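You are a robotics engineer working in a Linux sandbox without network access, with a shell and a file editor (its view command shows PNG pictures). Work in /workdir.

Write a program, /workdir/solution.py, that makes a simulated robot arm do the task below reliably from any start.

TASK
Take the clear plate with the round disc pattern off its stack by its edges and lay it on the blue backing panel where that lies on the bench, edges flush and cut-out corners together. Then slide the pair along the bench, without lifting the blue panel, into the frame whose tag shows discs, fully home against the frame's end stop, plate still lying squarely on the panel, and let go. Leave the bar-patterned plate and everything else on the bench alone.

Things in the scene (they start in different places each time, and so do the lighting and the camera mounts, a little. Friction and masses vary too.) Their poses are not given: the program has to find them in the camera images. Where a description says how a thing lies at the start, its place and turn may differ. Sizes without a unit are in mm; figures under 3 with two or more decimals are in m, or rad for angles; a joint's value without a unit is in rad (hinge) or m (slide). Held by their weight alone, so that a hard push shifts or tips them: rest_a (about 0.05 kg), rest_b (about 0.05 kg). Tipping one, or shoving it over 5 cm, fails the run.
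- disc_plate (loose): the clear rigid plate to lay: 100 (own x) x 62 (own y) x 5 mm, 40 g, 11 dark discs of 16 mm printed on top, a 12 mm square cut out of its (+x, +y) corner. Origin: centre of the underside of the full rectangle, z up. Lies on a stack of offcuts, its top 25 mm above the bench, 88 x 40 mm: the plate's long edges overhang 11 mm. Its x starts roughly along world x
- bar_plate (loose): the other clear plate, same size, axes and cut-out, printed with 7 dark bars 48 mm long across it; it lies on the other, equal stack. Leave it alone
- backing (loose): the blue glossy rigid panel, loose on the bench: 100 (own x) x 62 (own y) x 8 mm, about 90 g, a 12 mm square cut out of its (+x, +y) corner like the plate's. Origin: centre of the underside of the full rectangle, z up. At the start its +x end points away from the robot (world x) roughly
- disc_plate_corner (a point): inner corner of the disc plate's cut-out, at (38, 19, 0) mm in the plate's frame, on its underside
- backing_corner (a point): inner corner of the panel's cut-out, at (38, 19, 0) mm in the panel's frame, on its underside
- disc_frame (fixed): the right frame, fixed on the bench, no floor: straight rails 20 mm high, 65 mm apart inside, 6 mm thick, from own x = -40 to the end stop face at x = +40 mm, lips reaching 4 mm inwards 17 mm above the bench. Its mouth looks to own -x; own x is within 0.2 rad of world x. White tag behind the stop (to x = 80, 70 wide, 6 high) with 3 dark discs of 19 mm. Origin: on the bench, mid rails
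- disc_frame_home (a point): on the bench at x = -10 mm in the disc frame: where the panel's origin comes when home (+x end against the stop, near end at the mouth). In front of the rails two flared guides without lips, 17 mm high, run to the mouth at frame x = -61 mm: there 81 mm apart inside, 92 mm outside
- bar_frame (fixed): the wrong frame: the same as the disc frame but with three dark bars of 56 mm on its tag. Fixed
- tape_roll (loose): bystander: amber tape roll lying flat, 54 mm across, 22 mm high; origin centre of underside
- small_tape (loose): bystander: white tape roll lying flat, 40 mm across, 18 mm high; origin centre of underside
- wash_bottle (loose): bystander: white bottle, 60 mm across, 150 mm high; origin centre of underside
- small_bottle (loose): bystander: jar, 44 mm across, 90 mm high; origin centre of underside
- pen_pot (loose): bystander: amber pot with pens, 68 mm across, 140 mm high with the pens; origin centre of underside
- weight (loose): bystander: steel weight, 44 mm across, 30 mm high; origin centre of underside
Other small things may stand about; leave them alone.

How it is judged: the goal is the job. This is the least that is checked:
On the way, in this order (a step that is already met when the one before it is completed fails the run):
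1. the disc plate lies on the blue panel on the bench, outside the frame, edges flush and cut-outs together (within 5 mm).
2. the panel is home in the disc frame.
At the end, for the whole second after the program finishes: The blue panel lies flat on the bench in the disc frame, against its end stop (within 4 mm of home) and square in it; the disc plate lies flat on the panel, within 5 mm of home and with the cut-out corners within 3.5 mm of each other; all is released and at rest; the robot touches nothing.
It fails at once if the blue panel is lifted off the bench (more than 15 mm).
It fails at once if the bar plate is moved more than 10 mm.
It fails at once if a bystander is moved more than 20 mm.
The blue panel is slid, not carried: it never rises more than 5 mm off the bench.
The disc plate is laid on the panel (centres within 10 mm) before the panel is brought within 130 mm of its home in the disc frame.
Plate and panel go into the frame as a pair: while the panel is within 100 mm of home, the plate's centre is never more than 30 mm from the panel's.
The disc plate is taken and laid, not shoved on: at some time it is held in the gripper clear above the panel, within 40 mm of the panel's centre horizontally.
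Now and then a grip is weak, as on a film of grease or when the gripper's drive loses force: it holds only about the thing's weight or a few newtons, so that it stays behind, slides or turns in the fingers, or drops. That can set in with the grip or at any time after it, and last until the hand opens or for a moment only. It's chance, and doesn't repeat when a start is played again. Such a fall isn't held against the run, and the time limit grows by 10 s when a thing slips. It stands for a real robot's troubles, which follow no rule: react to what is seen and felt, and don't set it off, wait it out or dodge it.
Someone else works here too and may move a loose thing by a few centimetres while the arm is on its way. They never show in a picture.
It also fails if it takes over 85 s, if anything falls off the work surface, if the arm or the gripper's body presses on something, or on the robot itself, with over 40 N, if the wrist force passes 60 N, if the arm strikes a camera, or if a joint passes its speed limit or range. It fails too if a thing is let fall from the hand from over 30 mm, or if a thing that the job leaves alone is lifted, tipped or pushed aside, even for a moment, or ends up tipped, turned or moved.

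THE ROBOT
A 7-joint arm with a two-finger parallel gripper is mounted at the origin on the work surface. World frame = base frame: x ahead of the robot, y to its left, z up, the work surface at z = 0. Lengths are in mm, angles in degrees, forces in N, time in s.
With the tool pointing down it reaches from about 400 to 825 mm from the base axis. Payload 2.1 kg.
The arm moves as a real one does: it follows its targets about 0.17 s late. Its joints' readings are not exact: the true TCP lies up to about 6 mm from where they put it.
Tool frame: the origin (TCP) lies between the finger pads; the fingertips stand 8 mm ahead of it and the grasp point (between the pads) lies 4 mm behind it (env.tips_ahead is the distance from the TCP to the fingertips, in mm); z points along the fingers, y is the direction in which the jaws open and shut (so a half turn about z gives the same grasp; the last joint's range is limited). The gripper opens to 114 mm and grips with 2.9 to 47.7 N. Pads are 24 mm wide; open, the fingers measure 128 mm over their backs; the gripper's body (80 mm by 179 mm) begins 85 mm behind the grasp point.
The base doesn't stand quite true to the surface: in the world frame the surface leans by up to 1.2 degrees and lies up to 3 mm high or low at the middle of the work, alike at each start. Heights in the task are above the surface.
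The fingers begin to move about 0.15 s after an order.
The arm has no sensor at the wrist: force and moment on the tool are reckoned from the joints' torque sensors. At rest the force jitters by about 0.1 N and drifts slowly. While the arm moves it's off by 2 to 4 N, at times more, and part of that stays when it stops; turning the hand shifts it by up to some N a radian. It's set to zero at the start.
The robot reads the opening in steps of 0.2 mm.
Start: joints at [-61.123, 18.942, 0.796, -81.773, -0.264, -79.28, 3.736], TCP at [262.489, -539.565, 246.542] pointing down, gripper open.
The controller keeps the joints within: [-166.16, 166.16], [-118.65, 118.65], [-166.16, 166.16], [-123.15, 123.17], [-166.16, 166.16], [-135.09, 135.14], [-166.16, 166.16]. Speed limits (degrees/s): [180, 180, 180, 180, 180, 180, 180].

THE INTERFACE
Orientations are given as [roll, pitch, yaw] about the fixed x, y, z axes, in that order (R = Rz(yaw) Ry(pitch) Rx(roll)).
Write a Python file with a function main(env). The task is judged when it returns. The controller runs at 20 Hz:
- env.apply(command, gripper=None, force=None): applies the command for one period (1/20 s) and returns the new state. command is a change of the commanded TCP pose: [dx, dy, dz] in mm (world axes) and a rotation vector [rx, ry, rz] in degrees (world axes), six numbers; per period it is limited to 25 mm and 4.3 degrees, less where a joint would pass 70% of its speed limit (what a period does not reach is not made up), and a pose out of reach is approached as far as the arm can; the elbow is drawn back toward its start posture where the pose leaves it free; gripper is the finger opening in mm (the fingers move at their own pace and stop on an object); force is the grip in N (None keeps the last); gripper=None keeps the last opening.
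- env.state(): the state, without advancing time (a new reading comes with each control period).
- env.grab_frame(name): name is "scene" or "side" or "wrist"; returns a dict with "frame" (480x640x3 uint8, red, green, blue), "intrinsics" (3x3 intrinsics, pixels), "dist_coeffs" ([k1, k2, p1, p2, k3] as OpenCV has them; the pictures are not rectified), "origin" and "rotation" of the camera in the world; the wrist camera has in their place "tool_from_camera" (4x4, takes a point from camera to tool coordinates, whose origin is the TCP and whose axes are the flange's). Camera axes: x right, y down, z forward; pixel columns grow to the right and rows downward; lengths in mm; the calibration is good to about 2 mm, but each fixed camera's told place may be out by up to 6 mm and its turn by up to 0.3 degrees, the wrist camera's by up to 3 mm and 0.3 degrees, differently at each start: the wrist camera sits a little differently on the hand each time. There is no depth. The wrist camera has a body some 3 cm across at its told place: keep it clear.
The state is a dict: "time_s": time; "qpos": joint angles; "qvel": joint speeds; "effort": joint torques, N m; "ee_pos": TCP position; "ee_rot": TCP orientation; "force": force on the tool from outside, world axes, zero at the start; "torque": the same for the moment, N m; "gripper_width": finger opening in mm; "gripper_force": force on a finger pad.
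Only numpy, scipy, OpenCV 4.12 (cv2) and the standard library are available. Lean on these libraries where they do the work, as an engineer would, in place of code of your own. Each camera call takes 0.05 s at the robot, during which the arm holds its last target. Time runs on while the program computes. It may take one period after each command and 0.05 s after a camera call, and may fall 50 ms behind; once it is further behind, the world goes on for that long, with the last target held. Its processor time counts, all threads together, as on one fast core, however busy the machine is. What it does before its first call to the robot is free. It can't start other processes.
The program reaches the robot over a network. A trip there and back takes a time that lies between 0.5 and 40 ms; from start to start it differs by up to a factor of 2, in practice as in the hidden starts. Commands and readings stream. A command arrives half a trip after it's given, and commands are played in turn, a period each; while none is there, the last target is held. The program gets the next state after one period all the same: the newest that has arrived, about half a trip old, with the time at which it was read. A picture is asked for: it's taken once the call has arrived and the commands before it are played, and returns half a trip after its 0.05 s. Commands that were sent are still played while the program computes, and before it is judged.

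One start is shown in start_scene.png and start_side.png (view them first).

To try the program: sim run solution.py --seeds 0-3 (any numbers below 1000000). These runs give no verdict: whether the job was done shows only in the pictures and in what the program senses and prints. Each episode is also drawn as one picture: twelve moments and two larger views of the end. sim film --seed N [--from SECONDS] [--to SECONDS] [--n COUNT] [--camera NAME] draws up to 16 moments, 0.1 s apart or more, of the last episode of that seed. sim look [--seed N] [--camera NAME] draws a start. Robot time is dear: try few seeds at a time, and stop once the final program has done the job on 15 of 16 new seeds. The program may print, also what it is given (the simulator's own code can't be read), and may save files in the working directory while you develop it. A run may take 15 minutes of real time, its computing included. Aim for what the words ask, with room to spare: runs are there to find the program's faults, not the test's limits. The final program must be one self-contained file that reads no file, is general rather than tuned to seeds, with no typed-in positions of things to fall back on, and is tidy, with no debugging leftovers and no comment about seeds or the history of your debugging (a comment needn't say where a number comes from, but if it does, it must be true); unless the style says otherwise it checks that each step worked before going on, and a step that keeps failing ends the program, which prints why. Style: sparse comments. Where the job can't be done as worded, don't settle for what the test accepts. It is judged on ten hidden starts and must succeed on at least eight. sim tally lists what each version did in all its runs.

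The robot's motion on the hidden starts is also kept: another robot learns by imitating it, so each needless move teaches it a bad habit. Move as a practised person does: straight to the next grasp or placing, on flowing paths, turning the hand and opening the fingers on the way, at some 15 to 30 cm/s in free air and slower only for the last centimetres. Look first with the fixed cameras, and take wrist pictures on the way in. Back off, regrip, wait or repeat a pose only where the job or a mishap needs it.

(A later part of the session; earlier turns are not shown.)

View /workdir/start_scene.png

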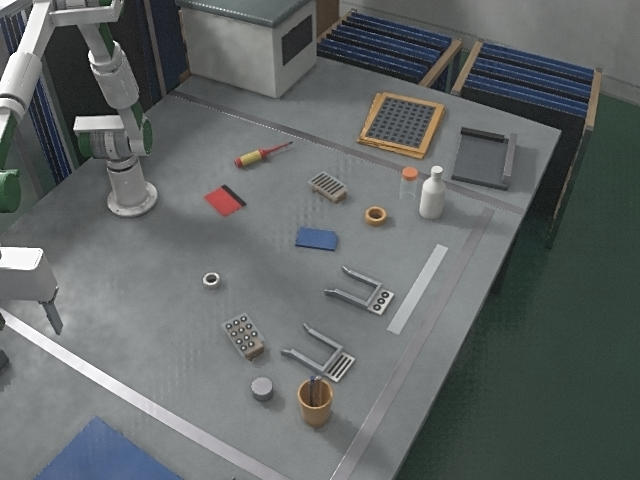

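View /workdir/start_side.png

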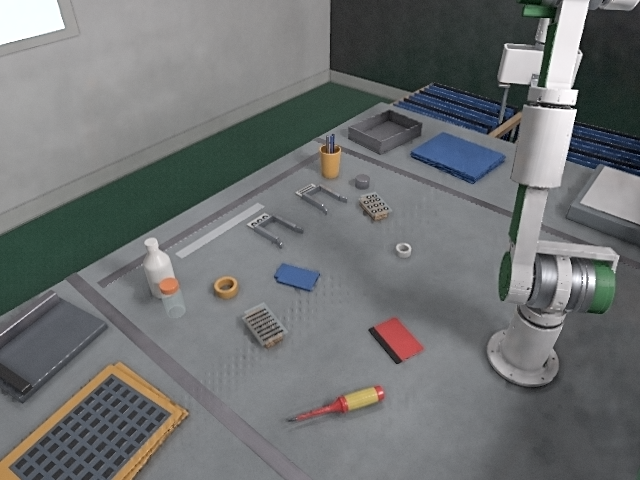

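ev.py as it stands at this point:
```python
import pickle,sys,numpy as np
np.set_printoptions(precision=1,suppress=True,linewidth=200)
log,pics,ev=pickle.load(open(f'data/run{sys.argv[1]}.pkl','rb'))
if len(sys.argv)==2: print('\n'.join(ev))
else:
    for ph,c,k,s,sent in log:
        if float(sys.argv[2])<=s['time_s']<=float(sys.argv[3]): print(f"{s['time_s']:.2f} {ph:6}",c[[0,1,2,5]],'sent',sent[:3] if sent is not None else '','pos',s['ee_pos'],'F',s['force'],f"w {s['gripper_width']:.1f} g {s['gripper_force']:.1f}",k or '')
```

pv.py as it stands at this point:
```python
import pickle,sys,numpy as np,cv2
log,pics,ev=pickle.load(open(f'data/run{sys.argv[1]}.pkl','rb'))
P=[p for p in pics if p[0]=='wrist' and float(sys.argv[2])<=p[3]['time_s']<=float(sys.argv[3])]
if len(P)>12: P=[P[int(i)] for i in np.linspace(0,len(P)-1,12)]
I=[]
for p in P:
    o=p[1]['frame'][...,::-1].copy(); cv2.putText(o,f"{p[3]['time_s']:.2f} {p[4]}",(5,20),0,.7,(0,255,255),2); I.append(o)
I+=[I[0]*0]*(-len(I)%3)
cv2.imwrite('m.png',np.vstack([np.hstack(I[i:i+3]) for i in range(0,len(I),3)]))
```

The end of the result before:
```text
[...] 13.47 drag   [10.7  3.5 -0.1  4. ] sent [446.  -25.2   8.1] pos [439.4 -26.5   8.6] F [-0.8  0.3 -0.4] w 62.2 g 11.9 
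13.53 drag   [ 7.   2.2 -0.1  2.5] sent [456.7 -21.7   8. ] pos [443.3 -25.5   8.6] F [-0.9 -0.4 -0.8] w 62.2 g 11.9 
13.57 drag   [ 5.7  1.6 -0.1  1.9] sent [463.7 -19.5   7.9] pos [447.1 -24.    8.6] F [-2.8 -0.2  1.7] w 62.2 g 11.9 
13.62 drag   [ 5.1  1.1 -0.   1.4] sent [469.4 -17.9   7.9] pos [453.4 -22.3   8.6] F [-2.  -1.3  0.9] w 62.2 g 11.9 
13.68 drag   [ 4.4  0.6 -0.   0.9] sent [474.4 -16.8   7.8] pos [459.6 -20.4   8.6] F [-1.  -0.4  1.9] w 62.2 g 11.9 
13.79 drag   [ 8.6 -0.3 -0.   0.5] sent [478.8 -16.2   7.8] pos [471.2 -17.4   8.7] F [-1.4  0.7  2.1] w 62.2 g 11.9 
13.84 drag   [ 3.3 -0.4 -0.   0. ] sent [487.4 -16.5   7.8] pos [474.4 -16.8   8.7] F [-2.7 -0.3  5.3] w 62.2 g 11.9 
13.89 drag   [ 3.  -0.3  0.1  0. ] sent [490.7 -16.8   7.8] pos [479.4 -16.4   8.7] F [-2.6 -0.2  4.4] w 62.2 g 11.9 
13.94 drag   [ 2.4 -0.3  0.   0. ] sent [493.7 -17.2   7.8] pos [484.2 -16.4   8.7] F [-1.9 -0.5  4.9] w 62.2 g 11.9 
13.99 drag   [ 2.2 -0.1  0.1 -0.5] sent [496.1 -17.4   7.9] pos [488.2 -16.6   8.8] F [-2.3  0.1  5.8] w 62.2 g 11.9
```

```bash
cd /workdir && cp data/run112.pkl data/weak112.pk; python3 ev.py 112 | cut -c1-170; python3 ev.py 112 7.6 10.8; python3 ev.py 112 14 19.2; python3 pv.py 112 8 19.6; sim tally | tail -2
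```

View /workdir/m.png

```text
0.00 == __init__
0.68 == take
0.68   choose_grasp (4, 0) 
3.69   look False 
3.91   look True [424.1 248.6  19.5  -0.3   0.2 -34.8] hand [421.5 205.4  92.   -0.1   3.7 -34.3]
4.22   look True [423.9 245.5  19.9   0.1   0.4 -35.2] hand [425.6 239.2  82.2  -0.    3.9 -34.3]
4.53   look True [423.9 244.6  19.7   0.1   0.2 -35.1] hand [425.5 249.1  61.6   0.2   3.9 -35. ]
4.83 == grip
5.18 == lay
6.75   look True [439.4  52.6  51.    0.5  -0.2 -27.6] hand [438.9  52.6  58.6   0.2   3.7 -27.7]
6.75   see_panel True [439.6 -46.6 -26. ] z -3.8 misfit 100.4 inframe [-165.6  -35.2  -19.8]
7.07   look True [440.4 -17.7  50.1   0.4  -0.  -25.9] hand [439.9 -17.7  58.    0.2   3.8 -25.9]
7.07   see_panel False 
7.38   look True [443.2 -41.1  35.7   0.5  -0.1 -25.9] hand [442.7 -41.2  43.5   0.2   3.7 -26. ]
7.38   see_panel True [438.2 -41.8 -25.9] z -6.1 misfit 33.8 inframe [-167.5  -30.6  -19.7]
7.68 == feel
7.94   look True [438.6 -43.2   5.1   0.2   0.  -25.9] hand [438.1 -43.2  12.8  -0.    4.  -26. ]
7.94   see_panel True [439.3 -41.9 -25.8] z -3.4 misfit 1.5 inframe [-164.9  -30.4  -19.6]
7.94   see_frame False 
7.94 == slide
7.94 == pinch
8.59 == grip
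8.89 == drag
9.26   look True [440.5 -39.9   4.3  -0.2   0.5 -23. ] hand [438.7 -39.4  11.9   0.1   1.2 -24.7]
9.26 == search
9.68   look True [443.7 -35.    4.3   0.1   0.3 -20.1] hand [442.3 -29.2   8.    0.1   2.  -20.7]
9.68   see_panel True [440.7 -33.6 -22.7] z -5.0 misfit 4.6 inframe [-164.3  -22.   -16.6]
9.68   see_frame False 
9.68 == take
9.68   choose_grasp (4, 0) 
10.18   look True [443.8 -34.6   4.6   0.2   0.5 -20.2] hand [442.2 -31.5  19.8  -0.1   2.4 -20.4]
10.50   look True [443.7 -34.4   4.1   0.1   0.4 -20.2] hand [444.  -35.9  25.   -0.    3.7 -20.5]
10.75 == grip
11.10 == lay
11.50 == search
11.92   look True [441.3 -33.3   4.3   0.    0.4 -20.1] hand [441.9 -34.   25.4  -0.    4.1 -21.4]
11.92   see_panel True [441.9 -33.5 -22.6] z -3.6 misfit 2.1 inframe [-163.2  -21.8  -16.4]
11.92   see_frame False 
11.92 == slide
11.92 == pinch
12.72 == grip
13.07 == drag
13.43   look True [443.1 -31.7   4.5   0.1   0.3 -19.3] hand [433.8 -28.7   8.5  -0.1   2.2 -21.4]
13.43   see_frame False 
13.74   look True [470.8 -21.2   4.4   0.3   0.4  -9.6] hand [461.2 -19.9   8.6  -0.1   2.1 -11.7]
13.74   see_frame False 
14.06   look True [498.9 -17.2   4.7   0.1   0.4  -4.6] hand [489.2 -16.7   8.8  -0.    2.   -6.6]
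14.06   see_frame True [608.  -30.8  -7.5] prior [606.5 -29.3  -6.1]
15.02   look True [536.7 -21.4   5.    0.1   0.4  -7.7] hand [527.  -20.4   9.1  -0.    2.   -9.8]
15.02   see_panel True [525.1 -19.8  -8.7] z -3.9 misfit 12.1 inframe [-83.6   0.   -1.2]
15.02   see_frame True [607.4 -30.3  -8. ] prior [606.5 -29.3  -6.1]
15.02 == take
15.02   choose_grasp (0, -12) 
15.53   look True [538.4 -21.4   6.   -0.1   0.1  -7.5] hand [529.5 -20.8  20.2   0.    1.7  -9.5]
15.85   look True [538.  -21.6   4.7  -0.    0.4  -7.6] hand [526.9 -19.6  24.7   0.    0.1  -7.9]
16.05 == grip
16.40 == lay
16.86   look True [534.  -21.3   8.9  -0.1   0.9  -7.7] hand [522.4 -20.   19.   -0.1   0.5  -7.8]
16.86   see_panel True [525.8 -20.   -8.9] z -3.7 misfit 8.8 inframe [-82.2  -1.2  -0.9]
17.18   look True [524.5 -19.2  13.5   0.2   6.   -8.6] hand [513.4 -17.8  25.   -0.    0.4  -8.7]
17.18   see_panel True [526.2 -19.9  -9.1] z -3.1 misfit 12.6 inframe [-81.8  -1.   -1.1]
17.43 == feel
18.09   look True [527.8 -20.1   6.2   0.2  -1.3  -9.3] hand [515.5 -18.4  16.    0.   -5.9  -9.4]
18.09   see_panel True [526.7 -20.   -9. ] z -3.4 misfit 1.6 inframe [-81.3  -1.   -1.1]
18.09   see_frame True [607.6 -30.5  -7.7] prior [606.5 -29.3  -6.1]
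18.09 == slide
18.09 == pinch
18.69 == grip
18.99 == drag
19.51   look True [524.5 -18.8   5.    0.2   0.2  -7.9] hand [514.3 -17.7   9.9   0.   -0.1  -8.3]
19.51   see_frame True [607.3 -30.5  -7.3] prior [606.5 -29.3  -6.1]
19.92   look True [536.  -21.2   5.    0.2   0.3  -8. ] hand [525.8 -20.1  10.    0.   -0.1  -8.4]
19.92   see_panel True [534.4 -21.1  -8. ] z -4.3 misfit 1.6 inframe [-73.5   0.1  -0.8]
19.92   see_frame True [607.3 -30.5  -7.3] prior [606.5 -29.3  -6.1]
19.92 == push
22.12 == feel
23.53   look True [597.5 -30.    6.4   0.4  -0.1  -7.8] hand [530.6 -20.5  59.5   0.   -0.2  -7.4]
23.53   see_panel True [598.1 -29.6  -6.8] z -2.7 misfit 1.1 inframe [-9.3 -0.3  0.5]
23.53   see_frame True [607.  -30.6  -7.5] prior [606.5 -29.3  -6.1]
7.63 lay    [-0.1  0.2 -0.2  0. ] sent [437.8 -42.1  12.3] pos [438.7 -45.   18. ] F [-0.2 -0.2 -0.2] w 61.8 g 20.0 
7.68 lay    [-0.  0. -0.  0.] sent [437.7 -41.9  12.1] pos [438.3 -44.2  15.6] F [ 0.5 -0.7  0.9] w 61.8 g 20.0 
7.73 feel   [ 0.   0.  -0.3 -0. ] sent [437.7 -41.9  12.1] pos [438.  -43.5  14.1] F [-0.  -0.5  1.2] w 61.8 g 20.0 
7.78 feel   [ 0.   0.  -0.5 -0. ] sent [437.7 -41.9  11.8] pos [438.  -43.1  13.2] F [-0.7 -0.4  1.5] w 61.8 g 20.5 
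7.83 feel   [ 0.   0.  -0.5 -0. ] sent [437.7 -41.9  11.3] pos [438.  -43.2  12.9] F [-0.8 -0.4  4.2] w 61.8 g 21.7 
7.88        [ 0.   0.   2.1 -0. ] sent [437.7 -41.9  10.8] pos [438.1 -43.2  12.8] F [-1.  -0.8  6.4] w 61.8 g 22.7 {'gripper': 70.0, 'force': None}
7.99 pinch  [ 0.  0.  0. -0.] sent [437.7 -41.9  12.9] pos [438.1 -43.1  12.8] F [-1.1 -1.4  6.7] w 61.8 g 22.6 
8.04 pinch  [ 0.  0.  0. -0.] sent [437.7 -41.9  12.9] pos [437.7 -43.9  12.9] F [-1.  -1.   5.8] w 64.7 g 1.9 
8.09 pinch  [-0.  0. -0.  0.] sent [437.7 -41.9  12.9] pos [437.2 -44.5  13. ] F [-1.1 -1.5  4.7] w 68.1 g 1.9 
8.14 pinch  [-0.3  0.2 -0.2  0. ] sent [437.7 -41.9  12.9] pos [437. -44.  13.] F [-1.5 -1.8  4.6] w 69.4 g 1.8 
8.19 pinch  [-0.7  0.4 -0.4  0. ] sent [437.4 -41.7  12.8] pos [437.1 -43.3  12.9] F [-2.1 -1.4  5.2] w 69.8 g 2.1 
8.24 pinch  [-1.1  0.7 -0.6  0. ] sent [436.6 -41.3  12.4] pos [437.2 -43.2  12.8] F [-1.6 -1.7  7.7] w 70.0 g 3.4 
8.29 pinch  [-1.4  0.8 -0.7  0. ] sent [435.5 -40.6  11.8] pos [437.2 -43.4  12.6] F [-1.2 -1.2  9.2] w 70.0 g 4.1 
8.34 pinch  [-1.4  0.8 -0.7  0. ] sent [434.1 -39.8  11.1] pos [437.1 -43.4  12.5] F [-0.7 -1.8 10.7] w 70.0 g 4.8 
8.39 pinch  [-1.2  0.7 -0.6  0. ] sent [432.7 -39.   10.4] pos [437.1 -43.4  12.4] F [-0.6 -1.1 11.9] w 70.0 g 5.6 
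8.44 pinch  [-0.8  0.5 -0.4  0. ] sent [431.5 -38.3   9.8] pos [437.  -43.4  12.3] F [-0.6 -1.3 14.1] w 70.0 g 6.3 
8.49 pinch  [-0.4  0.2 -0.2  0. ] sent [430.7 -37.8   9.4] pos [436.9 -43.3  12.2] F [ 0.4 -1.1 14.3] w 70.0 g 6.4 
8.54 pinch  [-0.1  0.  -0.   0. ] sent [430.4 -37.6   9.2] pos [436.7 -43.1  12.1] F [ 0.4 -2.  14.8] w 70.0 g 6.7 
8.59 pinch  [-0.  0. -0.  0.] sent [430.3 -37.6   9.1] pos [436.6 -43.   12. ] F [ 1.2 -2.2 15.1] w 70.0 g 6.7 
8.64 grip   [0. 0. 0. 0.] sent [430.3 -37.6   9.1] pos [436.5 -43.   12. ] F [ 2.  -2.6 15.4] w 70.0 g 6.8 {'gripper': 48.0, 'force': 12.0}
8.69 grip   [0. 0. 0. 0.] sent [430.3 -37.6   9.1] pos [436.5 -43.   12. ] F [ 1.9 -2.5 15.3] w 70.0 g 6.8 
8.74 grip   [0. 0. 0. 0.] sent [430.3 -37.6   9.1] pos [436.5 -43.   12. ] F [ 1.9 -2.4 15.9] w 70.0 g 6.8 
8.79 grip   [0. 0. 0. 0.] sent [430.3 -37.6   9.1] pos [436.9 -42.1  11.9] F [ 1.7 -1.  15. ] w 67.7 g 6.6 
8.84 grip   [0. 0. 0. 0.] sent [430.3 -37.6   9.1] pos [437.9 -39.8  11.8] F [ 2.8 -1.  15.8] w 62.6 g 6.7 
8.89 grip   [0. 0. 0. 0.] sent [430.3 -37.6   9.1] pos [438.  -39.1  11.9] F [ 1.9 -2.5 17.1] w 62.0 g 19.9 
8.94 drag   [0.5 0.3 0.  0.2] sent [430.3 -37.6   9.1] pos [437.8 -39.   11.9] F [ 1.8 -1.1 16.1] w 62.0 g 18.8 
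8.99 drag   [ 0.9  0.4 -0.1  0.4] sent [430.8 -37.3   9.1] pos [437.8 -39.   11.9] F [ 2.1 -1.8 15.6] w 62.0 g 18.9 
9.04 drag   [ 1.7  0.8 -0.1  0.8] sent [431.7 -36.9   9.1] pos [437.8 -39.1  11.9] F [ 2.2 -1.4 15.1] w 62.0 g 18.8 
9.09 drag   [ 2.4  1.2 -0.1  1.1] sent [433.4 -36.    9. ] pos [437.9 -39.1  11.9] F [ 2.6 -1.8 14.5] w 62.0 g 18.8 
9.14 drag   [ 3.1  1.5 -0.1  1.4] sent [435.9 -34.8   8.9] pos [438.1 -39.2  11.9] F [ 2.  -1.1 14.3] w 62.0 g 18.8 
9.19 drag   [ 3.8  1.9 -0.1  1.7] sent [439.  -33.3   8.8] pos [438.5 -39.4  12. ] F [ 0.1 -0.  15.6] w 62.0 g 19.4 
9.31 search [ 0.  0.  0. -0.] sent [442.9 -31.4   8.7] pos [439.8 -38.8  11.9] F [-1.6 -2.9 16.9] w 62.0 g 16.1 {'gripper': 76.0, 'force': None}
9.36 search [ 0.  0.  0. -0.] sent [442.9 -31.4   8.7] pos [440.3 -38.3  11.9] F [-3.7 -3.9 19.5] w 62.0 g 16.2 
9.41 search [ 0.  0.  0. -0.] sent [442.9 -31.4   8.7] pos [440.7 -38.   11.9] F [-3.4 -3.5 19.3] w 62.0 g 16.3 
9.46 search [ 0.  0.  0. -0.] sent [442.9 -31.4   8.7] pos [442.  -36.4  10.5] F [-0.2 -0.6  0.2] w 64.3 g 0.5 
9.51 search [ 0.  0.  0. -0.] sent [442.9 -31.4   8.7] pos [442.4 -32.2   9.1] F [-0.3 -2.8  0.7] w 69.4 g 0.2 
9.56 search [ 0.  0.  0. -0.] sent [442.9 -31.4   8.7] pos [442.6 -28.7   8.4] F [-1.2 -0.   0.9] w 73.6 g 0.3 
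9.61 search [ 0.  0.  0. -0.] sent [442.9 -31.4   8.7] pos [442.4 -28.9   8.1] F [-0.2 -0.2 -0.1] w 75.3 g 0.0 
9.72 take   [ 0.   0.   0.2 -0. ] sent [442.9 -31.4   8.7] pos [441.7 -30.5   7.7] F [-0.1 -0.9  1.1] w 75.9 g 0.0 {'gripper': 76.0, 'force': None}
9.78 take   [ 0.   0.   1.1 -0. ] sent [442.9 -31.4   8.9] pos [441.6 -29.9   7.7] F [ 0.1 -0.7  0.9] w 75.9 g 0.0 
9.82 take   [ 0.   0.   2.4 -0. ] sent [442.9 -31.4  10. ] pos [441.4 -29.6   7.7] F [-0.4 -0.9  0.9] w 76.1 g 0.0 
9.88 take   [ 0.   0.   3.5 -0. ] sent [442.9 -31.4  12.4] pos [440.9 -29.5   7.9] F [-0.5 -0.3  0.4] w 76.1 g 0.0 
9.93 take   [ 0.   0.   3.7 -0. ] sent [442.9 -31.4  15.9] pos [440.7 -29.6   8.6] F [-0.  -0.2 -0.4] w 76.1 g 0.0 
9.97 take   [ 0.  -0.1  3.   0. ] sent [442.9 -31.4  19.6] pos [440.8 -30.1  10.7] F [-0.4 -0.1 -0.9] w 76.1 g 0.0 
10.03 take   [ 0.1 -0.5  1.7  0. ] sent [442.9 -31.5  22.6] pos [441.2 -30.7  13.6] F [-0.4  1.9 -0.9] w 76.1 g 0.0 
10.07 take   [ 0.2 -1.   0.5  0. ] sent [443.  -31.9  24.3] pos [441.6 -31.2  16.8] F [ 0.5  1.2 -0.2] w 76.1 g 0.0 
10.12 take   [ 0.3 -1.1  0.   0.1] sent [443.2 -32.9  24.8] pos [442.1 -31.5  19.6] F [-0.4  0.4  0. ] w 76.1 g 0.0 
10.23 take   [ 0.2 -0.8  0.1  0. ] sent [443.5 -34.1  24.8] pos [443.5 -32.3  23.9] F [ 0.3  0.4 -0.9] w 76.1 g 0.0 
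10.28 take   [ 0.   0.1 -0.1 -0. ] sent [443.8 -34.9  24.9] pos [444.  -33.3  25.1] F [-0.8  1.4  0.4] w 76.1 g 0.0 
10.33 take   [ 0.   0.1 -0.7 -0. ] sent [443.8 -34.8  24.7] pos [444.2 -34.2  25.6] F [-0.3  1.3  0.4] w 76.1 g 0.0 
10.38 take   [ 0.   0.1 -1.3 -0. ] sent [443.8 -34.7  24.1] pos [444.2 -35.1  25.7] F [-0.2  1.3 -0.1] w 76.1 g 0.0 
10.43 take   [ 0.   0.  -1.8 -0. ] sent [443.8 -34.6  22.8] pos [444.1 -36.   25.2] F [-0.5  0.8  0.2] w 76.1 g 0.0 
10.55 take   [-0.   0.1 -4.4  0. ] sent [443.8 -34.6  21. ] pos [443.5 -35.3  23. ] F [-0.4  1.4  0.8] w 76.1 g 0.0 
10.60 take   [-0.   0.1 -1.2  0. ] sent [443.8 -34.5  16.6] pos [444.  -35.3  21.9] F [0.1 0.6 0.6] w 76.1 g 0.0 
10.65 take   [-0.   0.  -0.6  0. ] sent [443.7 -34.5  15.3] pos [444.6 -35.2  20.4] F [0.1 0.8 0.2] w 76.1 g 0.0 
10.70 take   [-0.   0.  -0.1  0. ] sent [443.7 -34.4  14.7] pos [445.3 -35.2  18.9] F [0.2 1.  0.4] w 76.1 g 0.0 
10.75 take   [-0.  0. -0.  0.] sent [443.7 -34.4  14.6] pos [445.7 -35.3  17.8] F [-0.2  0.4 -0.1] w 76.1 g 0.0 
10.80 grip   [ 0.  0.  0. -0.] sent [443.7 -34.4  14.6] pos [445.7 -35.2  16.9] F [-0.8  0.6  0.6] w 76.1 g 0.0 {'gripper': 48.0, 'force': 20.0}
14.11 drag   [ 5.7 -0.5  0.1 -1.4] sent [498.3 -17.5   7.9] pos [495.1 -17.5   8.8] F [-0.6 -0.4  6.5] w 62.2 g 11.9 
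14.16 drag   [2.9 0.3 0.1 0.3] sent [504.  -18.1   8. ] pos [496.6 -17.7   8.8] F [-1.9 -0.4  8.1] w 62.2 g 11.9 
14.21 drag   [ 2.5 -0.   0.1 -0.6] sent [506.9 -17.8   8.1] pos [499.5 -17.6   8.8] F [-2.   0.   6.9] w 62.2 g 11.9 
14.26 drag   [ 1.2 -0.3  0.1 -0.9] sent [509.4 -17.8   8.2] pos [502.8 -17.4   8.9] F [-1.3  0.   6.2] w 62.2 g 11.9 
14.31 drag   [ 0.7 -0.4  0.1 -0.9] sent [510.6 -18.1   8.4] pos [505.6 -17.2   8.9] F [-1.2  1.   6.9] w 62.2 g 11.9 
14.36 drag   [ 0.5 -0.4  0.1 -0.5] sent [511.3 -18.5   8.4] pos [507.7 -17.4   8.9] F [-2.2  0.6  5.3] w 62.2 g 11.9 
14.41 drag   [ 1.3 -0.3  0.1  0.2] sent [511.8 -18.9   8.5] pos [509.3 -17.8   9. ] F [-2.7  0.8  5. ] w 62.2 g 11.9 
14.46 drag   [ 1.7 -0.2  0.1  0.5] sent [513.1 -19.2   8.6] pos [510.5 -18.2   9. ] F [-3.   0.8  4.7] w 62.2 g 11.9 
14.51 drag   [ 1.9 -0.1  0.1  0.4] sent [514.8 -19.4   8.7] pos [511.6 -18.5   9. ] F [-2.5  0.6  5.5] w 62.2 g 11.9 
14.56 drag   [ 2.  -0.1  0.1  0.2] sent [516.7 -19.5   8.7] pos [512.9 -18.8   9. ] F [-2.7  1.2  5.1] w 62.2 g 11.9 
14.61 drag   [ 2.1 -0.1  0.1  0.1] sent [518.7 -19.6   8.8] pos [514.4 -18.8   9. ] F [-2.5  0.1  4.5] w 62.2 g 11.9 
14.66 drag   [ 2.1 -0.2  0.  -0.4] sent [520.8 -19.7   8.9] pos [516.1 -19.    9. ] F [-3.1  1.   5.4] w 62.2 g 11.9 
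14.71 drag   [ 2.1 -0.3  0.1 -0.1] sent [522.8 -20.    8.9] pos [518.  -19.2   9. ] F [-2.4 -0.5  5.8] w 62.2 g 11.9 
14.76 drag   [ 2.  -0.2  0.1  0.1] sent [524.9 -20.2   9. ] pos [520.  -19.5   9. ] F [-2.2 -0.4  5.2] w 62.2 g 11.9 
14.81 drag   [ 1.2 -0.1  0.1  0. ] sent [526.9 -20.5   9.1] pos [522.1 -19.8   9.1] F [-1.3 -0.   5.1] w 62.2 g 11.9 
14.86 drag   [ 0.6 -0.1  0.1 -0. ] sent [528.2 -20.6   9.1] pos [524.  -20.    9.1] F [-1.5  0.6  5.3] w 62.2 g 11.9 
14.91 drag   [ 0.1 -0.   0.1  0. ] sent [528.8 -20.7   9.2] pos [525.7 -20.2   9.1] F [-1.4  0.4  4.9] w 62.2 g 11.9 
14.96        [ 0.  0.  0. -0.] sent [528.9 -20.7   9.3] pos [526.9 -20.4   9.1] F [-1.1 -0.1  4.5] w 62.2 g 11.9 {'gripper': 76.0, 'force': None}
15.07 take   [ 0.   0.   0.2 -0. ] sent [528.9 -20.7   9.3] pos [528.2 -20.6   9.1] F [-1.   0.7  4.2] w 62.2 g 11.9 {'gripper': 76.0, 'force': None}
15.12 take   [ 0.   0.   1.1 -0. ] sent [528.9 -20.7   9.4] pos [529.8 -20.5   8.6] F [-0.2  0.3  0.1] w 65.1 g 0.0 
15.17 take   [ 0.   0.   2.4 -0. ] sent [528.9 -20.7  10.5] pos [530.6 -20.6   8.7] F [-0.9  0.1  0.2] w 70.6 g 0.0 
15.22 take   [ 0.   0.   3.4 -0. ] sent [528.9 -20.7  12.9] pos [529.8 -20.7   8.8] F [-1.3  0.5  0.3] w 74.1 g 0.0 
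15.27 take   [ 0.   0.   3.6 -0. ] sent [528.9 -20.7  16.3] pos [529.1 -20.8   9.3] F [-0.8  0.1  0.4] w 75.3 g 0.0 
15.32 take   [-0.1  0.   2.8  0. ] sent [528.9 -20.7  19.9] pos [528.5 -21.   10.8] F [-0.7  0.3  0.2] w 75.7 g 0.0 
15.37 take   [-0.6  0.1  1.6  0.3] sent [528.9 -20.7  22.7] pos [528.5 -21.1  13.4] F [-0.7  0.2  0.3] w 75.9 g 0.0 
15.42 take   [-1.2  0.3  0.4  0.6] sent [528.3 -20.5  24.3] pos [528.8 -20.8  16.4] F [-0.2  0.1 -0.5] w 75.9 g 0.0 
15.47 take   [-1.3  0.3  0.   0.6] sent [527.1 -20.3  24.7] pos [529.2 -20.9  19.5] F [-0.4  0.5 -1.3] w 75.9 g 0.0 
15.58 take   [-0.6  0.2  0.2  0.5] sent [525.8 -20.   24.7] pos [529.4 -20.3  24.2] F [-0.3  0.3 -0.4] w 76.1 g 0.0 
15.63 take   [ 0.5 -0.   0.   0. ] sent [525.2 -19.8  24.9] pos [528.6 -20.   24.7] F [ 0.   0.8 -0. ] w 76.1 g 0.0 
15.68 take   [ 0.5 -0.  -0.5  0. ] sent [525.7 -19.8  25. ] pos [527.5 -19.9  25. ] F [-0.2  1.2  0. ] w 76.1 g 0.0 
15.73 take   [ 0.2 -0.  -1.3  0. ] sent [526.2 -19.8  24.4] pos [527.  -19.8  25.1] F [-0.2  1.   0.5] w 76.1 g 0.0 
15.78 take   [ 0.  -0.  -1.8  0. ] sent [526.4 -19.9  23.1] pos [526.9 -19.6  24.9] F [0.2 0.9 0.6] w 76.1 g 0.0 
15.90 take   [-0.1 -0.  -4.7 -0. ] sent [526.5 -19.9  21.3] pos [527.3 -19.6  23.8] F [-0.   0.8  0.4] w 76.1 g 0.0 
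15.95 take   [-0.1 -0.  -1.5 -0. ] sent [526.3 -19.9  16.6] pos [527.5 -19.6  23.3] F [-0.3  0.9  1.9] w 76.1 g 0.0 
16.00 take   [-0.1 -0.  -0.7 -0. ] sent [526.2 -19.9  15.2] pos [527.7 -19.7  21.8] F [-0.3  0.1  1.4] w 76.1 g 0.0 
16.05 take   [-0.  -0.  -0.1 -0. ] sent [526.1 -20.   14.5] pos [527.2 -19.8  19.8] F [-0.2 -0.6  0.8] w 76.1 g 0.0 
16.10 grip   [0. 0. 0. 0.] sent [526.1 -20.   14.4] pos [526.9 -19.9  18.1] F [-0.5  0.1  0.5] w 76.1 g 0.0 {'gripper': 48.0, 'force': 20.0}
16.15 grip   [0. 0. 0. 0.] sent [526.1 -20.   14.4] pos [526.7 -20.1  16.9] F [0.1 0.1 1.6] w 76.1 g 0.0 
16.20 grip   [0. 0. 0. 0.] sent [526.1 -20.   14.4] pos [526.6 -20.1  16.1] F [-0.1  0.2  1.5] w 76.1 g 0.0 
16.25 grip   [0. 0. 0. 0.] sent [526.1 -20.   14.4] pos [526.5 -20.2  15.6] F [-0.3  0.6  1.4] w 73.8 g 0.0 
16.30 grip   [0. 0. 0. 0.] sent [526.1 -20.   14.4] pos [526.4 -20.3  15.2] F [0.3 0.5 1.6] w 68.5 g 0.0 
16.35 grip   [0. 0. 0. 0.] sent [526.1 -20.   14.4] pos [526.3 -20.3  14.9] F [0.2 0.3 1.7] w 62.4 g 0.0 
16.40 grip   [0. 0. 0. 0.] sent [526.1 -20.   14.4] pos [526.3 -20.3  14.9] F [0.1 0.4 3. ] w 61.6 g 20.0 
16.45 lay    [0.  0.  0.2 0. ] sent [526.1 -20.   14.4] pos [526.4 -20.3  14.9] F [-0.3  0.3  3.7] w 61.6 g 20.0 
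16.50 lay    [0. 0. 1. 0.] sent [526.1 -20.   14.5] pos [526.3 -20.3  14.9] F [-0.1  0.2  4.3] w 61.6 g 20.0 
16.55 lay    [0.  0.  2.1 0. ] sent [526.1 -20.   15.5] pos [526.3 -20.3  14.9] F [0.1 0.  3.9] w 61.6 g 20.0 
16.60 lay    [0.  0.  2.9 0. ] sent [526.1 -20.   17.6] pos [526.3 -20.3  14.9] F [0.7 0.  3.2] w 61.6 g 20.0 
16.65 lay    [-0.   0.   2.8 -0. ] sent [526.1 -20.   20.6] pos [525.4 -20.2  14.9] F [0.3 0.2 2.4] w 61.6 g 20.0 
16.70 lay    [-0.3  0.   1.9 -0. ] sent [526.1 -20.   23.4] pos [523.7 -20.   15.3] F [-0.4  1.  -0.8] w 61.6 g 20.0 
16.75 lay    [-1.6  0.2  0.8 -0.1] sent [525.9 -19.9  25.3] pos [522.6 -20.   16.7] F [-0.3  0.2 -0.5] w 61.6 g 20.0 
16.80 lay    [-3.2  0.5  0.1 -0.3] sent [524.3 -19.7  26.1] pos [522.4 -20.   18.8] F [-0.1  0.3 -0.3] w 61.6 g 20.0 
16.91 lay    [-6.7  0.9  0.1 -0.7] sent [521.1 -19.2  26.2] pos [522.5 -19.7  22.7] F [ 0.7 -0.4 -4.5] w 61.6 g 20.0 
16.96 lay    [-0.7 -0.  -0.1 -0.2] sent [514.4 -18.2  26.3] pos [521.8 -19.4  23.9] F [ 1.5 -0.7 -5.2] w 61.4 g 20.0 
17.01 lay    [ 0.2 -0.1 -0.6 -0.1] sent [513.7 -18.2  26.2] pos [518.5 -18.6  24.7] F [ 0.1  0.  -4.6] w 61.4 g 20.0 
17.06 lay    [ 0.1 -0.1 -1.3 -0.1] sent [513.9 -18.4  25.6] pos [514.9 -18.2  25.2] F [ 0.4  0.8 -4.3] w 61.4 g 20.0 
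17.11 lay    [ 0.  -0.  -1.8 -0. ] sent [514.1 -18.5  24.3] pos [513.4 -17.9  25.2] F [-0.3  0.7 -2.9] w 61.4 g 20.0 
17.23 lay    [-0.   0.1 -3.9 -0. ] sent [514.1 -18.5  22.5] pos [513.4 -17.3  24.1] F [-0.5 -0.3 -1.7] w 61.4 g 20.0 
17.27 lay    [-0.   0.1 -0.8 -0. ] sent [514.1 -18.4  18.6] pos [514.6 -17.4  23.1] F [ 0.6 -0.1 -0.3] w 61.4 g 20.0 
17.32 lay    [-0.   0.1 -0.3 -0. ] sent [514.  -18.3  17.8] pos [515.1 -18.3  21.7] F [-0.3  0.8 -1.1] w 61.4 g 20.0 
17.38 lay    [-0.  0. -0. -0.] sent [514.  -18.2  17.6] pos [514.9 -18.8  20.4] F [-0.3  1.  -2. ] w 61.4 g 20.0 
17.43 lay    [-0.  0. -0. -0.] sent [514.  -18.2  17.5] pos [514.4 -18.5  19.5] F [-0.5  0.2 -1. ] w 61.4 g 20.0 
17.48 feel   [ 0.   0.  -0.3  0. ] sent [514.  -18.2  17.5] pos [514. -18.  19.] F [ 0.8 -0.4 -1.8] w 61.4 g 20.0 
17.52 feel   [ 0.   0.  -0.5  0. ] sent [514.  -18.2  17.2] pos [513.8 -17.4  18.6] F [-0.1  0.  -1.8] w 61.4 g 20.0 
17.57 feel   [ 0.   0.  -0.5  0. ] sent [514.  -18.2  16.8] pos [513.8 -17.   18.2] F [-0.4 -0.4 -1.4] w 61.4 g 20.0 
17.62 feel   [ 0.   0.  -0.5  0. ] sent [514.  -18.2  16.3] pos [513.9 -17.   17.7] F [-0.3 -0.1 -1. ] w 61.4 g 20.0 
17.68 feel   [ 0.   0.  -0.5  0. ] sent [514.  -18.2  15.8] pos [514.1 -17.2  17.3] F [ 0.6 -0.  -1. ] w 61.4 g 20.0 
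17.73 feel   [ 0.   0.  -0.5  0. ] sent [514.  -18.2  15.3] pos [514.4 -17.4  17. ] F [0.6 0.1 0.3] w 61.4 g 20.0 
17.77 feel   [ 0.   0.  -0.5  0. ] sent [514.  -18.2  14.9] pos [514.6 -17.6  16.8] F [ 0.4 -0.1 -0.1] w 61.4 g 20.0 
17.82 feel   [ 0.   0.  -0.5  0. ] sent [514.  -18.2  14.4] pos [514.8 -17.8  16.7] F [ 0.2 -0.2 -0. ] w 61.4 g 20.0 
17.88 feel   [ 0.   0.  -0.5  0. ] sent [514.  -18.2  13.9] pos [514.9 -17.9  16.6] F [ 0.1 -0.2  0.1] w 61.4 g 20.0 
17.93 feel   [ 0.   0.  -0.5  0. ] sent [514.  -18.2  13.4] pos [515.1 -18.1  16.5] F [ 0.1 -0.2  1. ] w 61.4 g 20.0 
17.98 feel   [ 0.   0.  -0.5  0. ] sent [514.  -18.2  13. ] pos [515.4 -18.3  16.4] F [ 0.1 -0.3  2. ] w 61.4 g 20.0 
18.02        [0.  0.  3.9 0. ] sent [514.  -18.2  12.5] pos [515.5 -18.4  16. ] F [-0.2 -0.2  3.7] w 61.4 g 20.0 {'gripper': 70.0, 'force': None}
18.14 pinch  [0. 0. 0. 0.] sent [514.  -18.2  16.4] pos [515.5 -18.4  16. ] F [ 0.9 -0.3  2.6] w 61.6 g 7.3 
18.19 pinch  [0. 0. 0. 0.] sent [514.  -18.2  16.4] pos [514.3 -18.4  15.7] F [ 0.1 -0.1 -0.4] w 65.3 g 0.0 
18.24 pinch  [ 0. -0. -0.  0.] sent [514.  -18.2  16.4] pos [514.3 -18.5  15.8] F [ 1.  -0.4  0.1] w 68.3 g 0.0 
18.29 pinch  [ 0.1 -0.  -0.3  0. ] sent [514.  -18.2  16.4] pos [513.6 -18.6  15.7] F [-0.5 -0.2 -0.6] w 69.4 g 0.0 
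18.34 pinch  [ 0.3 -0.  -0.7  0. ] sent [514.2 -18.2  16.1] pos [513.3 -18.6  15.7] F [ 0.7  0.2 -0.3] w 69.8 g 0.0 
18.39 pinch  [ 0.5 -0.  -1.1  0. ] sent [514.5 -18.3  15.3] pos [511.9 -18.4  15.2] F [-0.6 -0.4  0.1] w 70.0 g 0.0 
18.44 pinch  [ 0.6 -0.  -1.3  0. ] sent [515.  -18.3  14.2] pos [511.7 -18.3  14.8] F [0.5 0.2 0.6] w 70.0 g 0.0 
18.49 pinch  [ 0.6 -0.  -1.3  0. ] sent [515.6 -18.3  12.8] pos [512.4 -18.6  14.4] F [-0.2 -0.5  0.2] w 70.0 g 0.0 
18.54 pinch  [ 0.4 -0.  -0.9  0. ] sent [516.2 -18.4  11.6] pos [513.3 -18.7  13.6] F [-0.2 -0.7 -0.2] w 70.0 g 0.0 
18.59 pinch  [ 0.2 -0.  -0.5  0. ] sent [516.6 -18.4  10.7] pos [514.1 -18.7  12.6] F [ 0.2  0.6 -0.3] w 70.0 g 0.0 
18.64 pinch  [ 0.1 -0.  -0.1  0. ] sent [516.8 -18.4  10.1] pos [514.7 -18.8  11.6] F [ 0.3 -0.1  0.7] w 70.0 g 0.0 
18.69 pinch  [ 0. -0. -0.  0.] sent [516.9 -18.5  10. ] pos [515.3 -19.1  10.8] F [0.4 1.  0.6] w 70.0 g 0.0 
18.74 grip   [0. 0. 0. 0.] sent [516.9 -18.5  10. ] pos [516.  -19.8  10.3] F [-0.5  0.8  0.8] w 70.0 g 0.0 {'gripper': 48.0, 'force': 12.0}
18.79 grip   [0. 0. 0. 0.] sent [516.9 -18.5  10. ] pos [517.2 -20.5  10. ] F [-0.6 -0.1  1.2] w 70.0 g 0.0 
18.84 grip   [0. 0. 0. 0.] sent [516.9 -18.5  10. ] pos [517.9 -19.9  10. ] F [-1.1  0.7  0.6] w 70.0 g 0.0 
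18.89 grip   [0. 0. 0. 0.] sent [516.9 -18.5  10. ] pos [517.6 -19.5   9.9] F [-1.1  0.2  1. ] w 67.7 g 0.0 
18.94 grip   [0. 0. 0. 0.] sent [516.9 -18.5  10. ] pos [517.4 -19.2   9.9] F [-1.   0.5  1.2] w 62.6 g 0.0 
18.99 grip   [0. 0. 0. 0.] sent [516.9 -18.5  10. ] pos [517.4 -19.    9.9] F [-0.6 -0.1  0.3] w 61.8 g 12.0 
19.04 drag   [-0.4  0.1  0.   0.1] sent [516.9 -18.5  10. ] pos [517.3 -18.9   9.9] F [-0.3  0.2  0.3] w 61.8 g 12.0 
19.09 drag   [-1.2  0.5 -0.   0.6] sent [516.5 -18.4  10. ] pos [517.2 -18.8   9.9] F [-0.2  0.5 -0. ] w 61.8 g 12.0 
19.14 drag   [-1.9  0.4 -0.   0.5] sent [515.3 -17.9  10. ] pos [517.1 -18.8   9.9] F [-0.2 -0.4  0.8] w 61.8 g 12.0 
19.19 drag   [-1.5  0.3 -0.   0.3] sent [513.4 -17.4   9.9] pos [517.1 -18.5   9.9] F [ 0.  -0.8  1.2] w 61.8 g 12.0 
version 19, dev.py: 1 runs, on seeds 112; peak wrist force 8 N, highest fall 0 mm, largest shift of a thing to be left alone 0 mm
version 20, dev.py: 1 runs, on seeds 112; peak wrist force 19 N, highest fall 0 mm, largest shift of a thing to be left alone 0 mm
```

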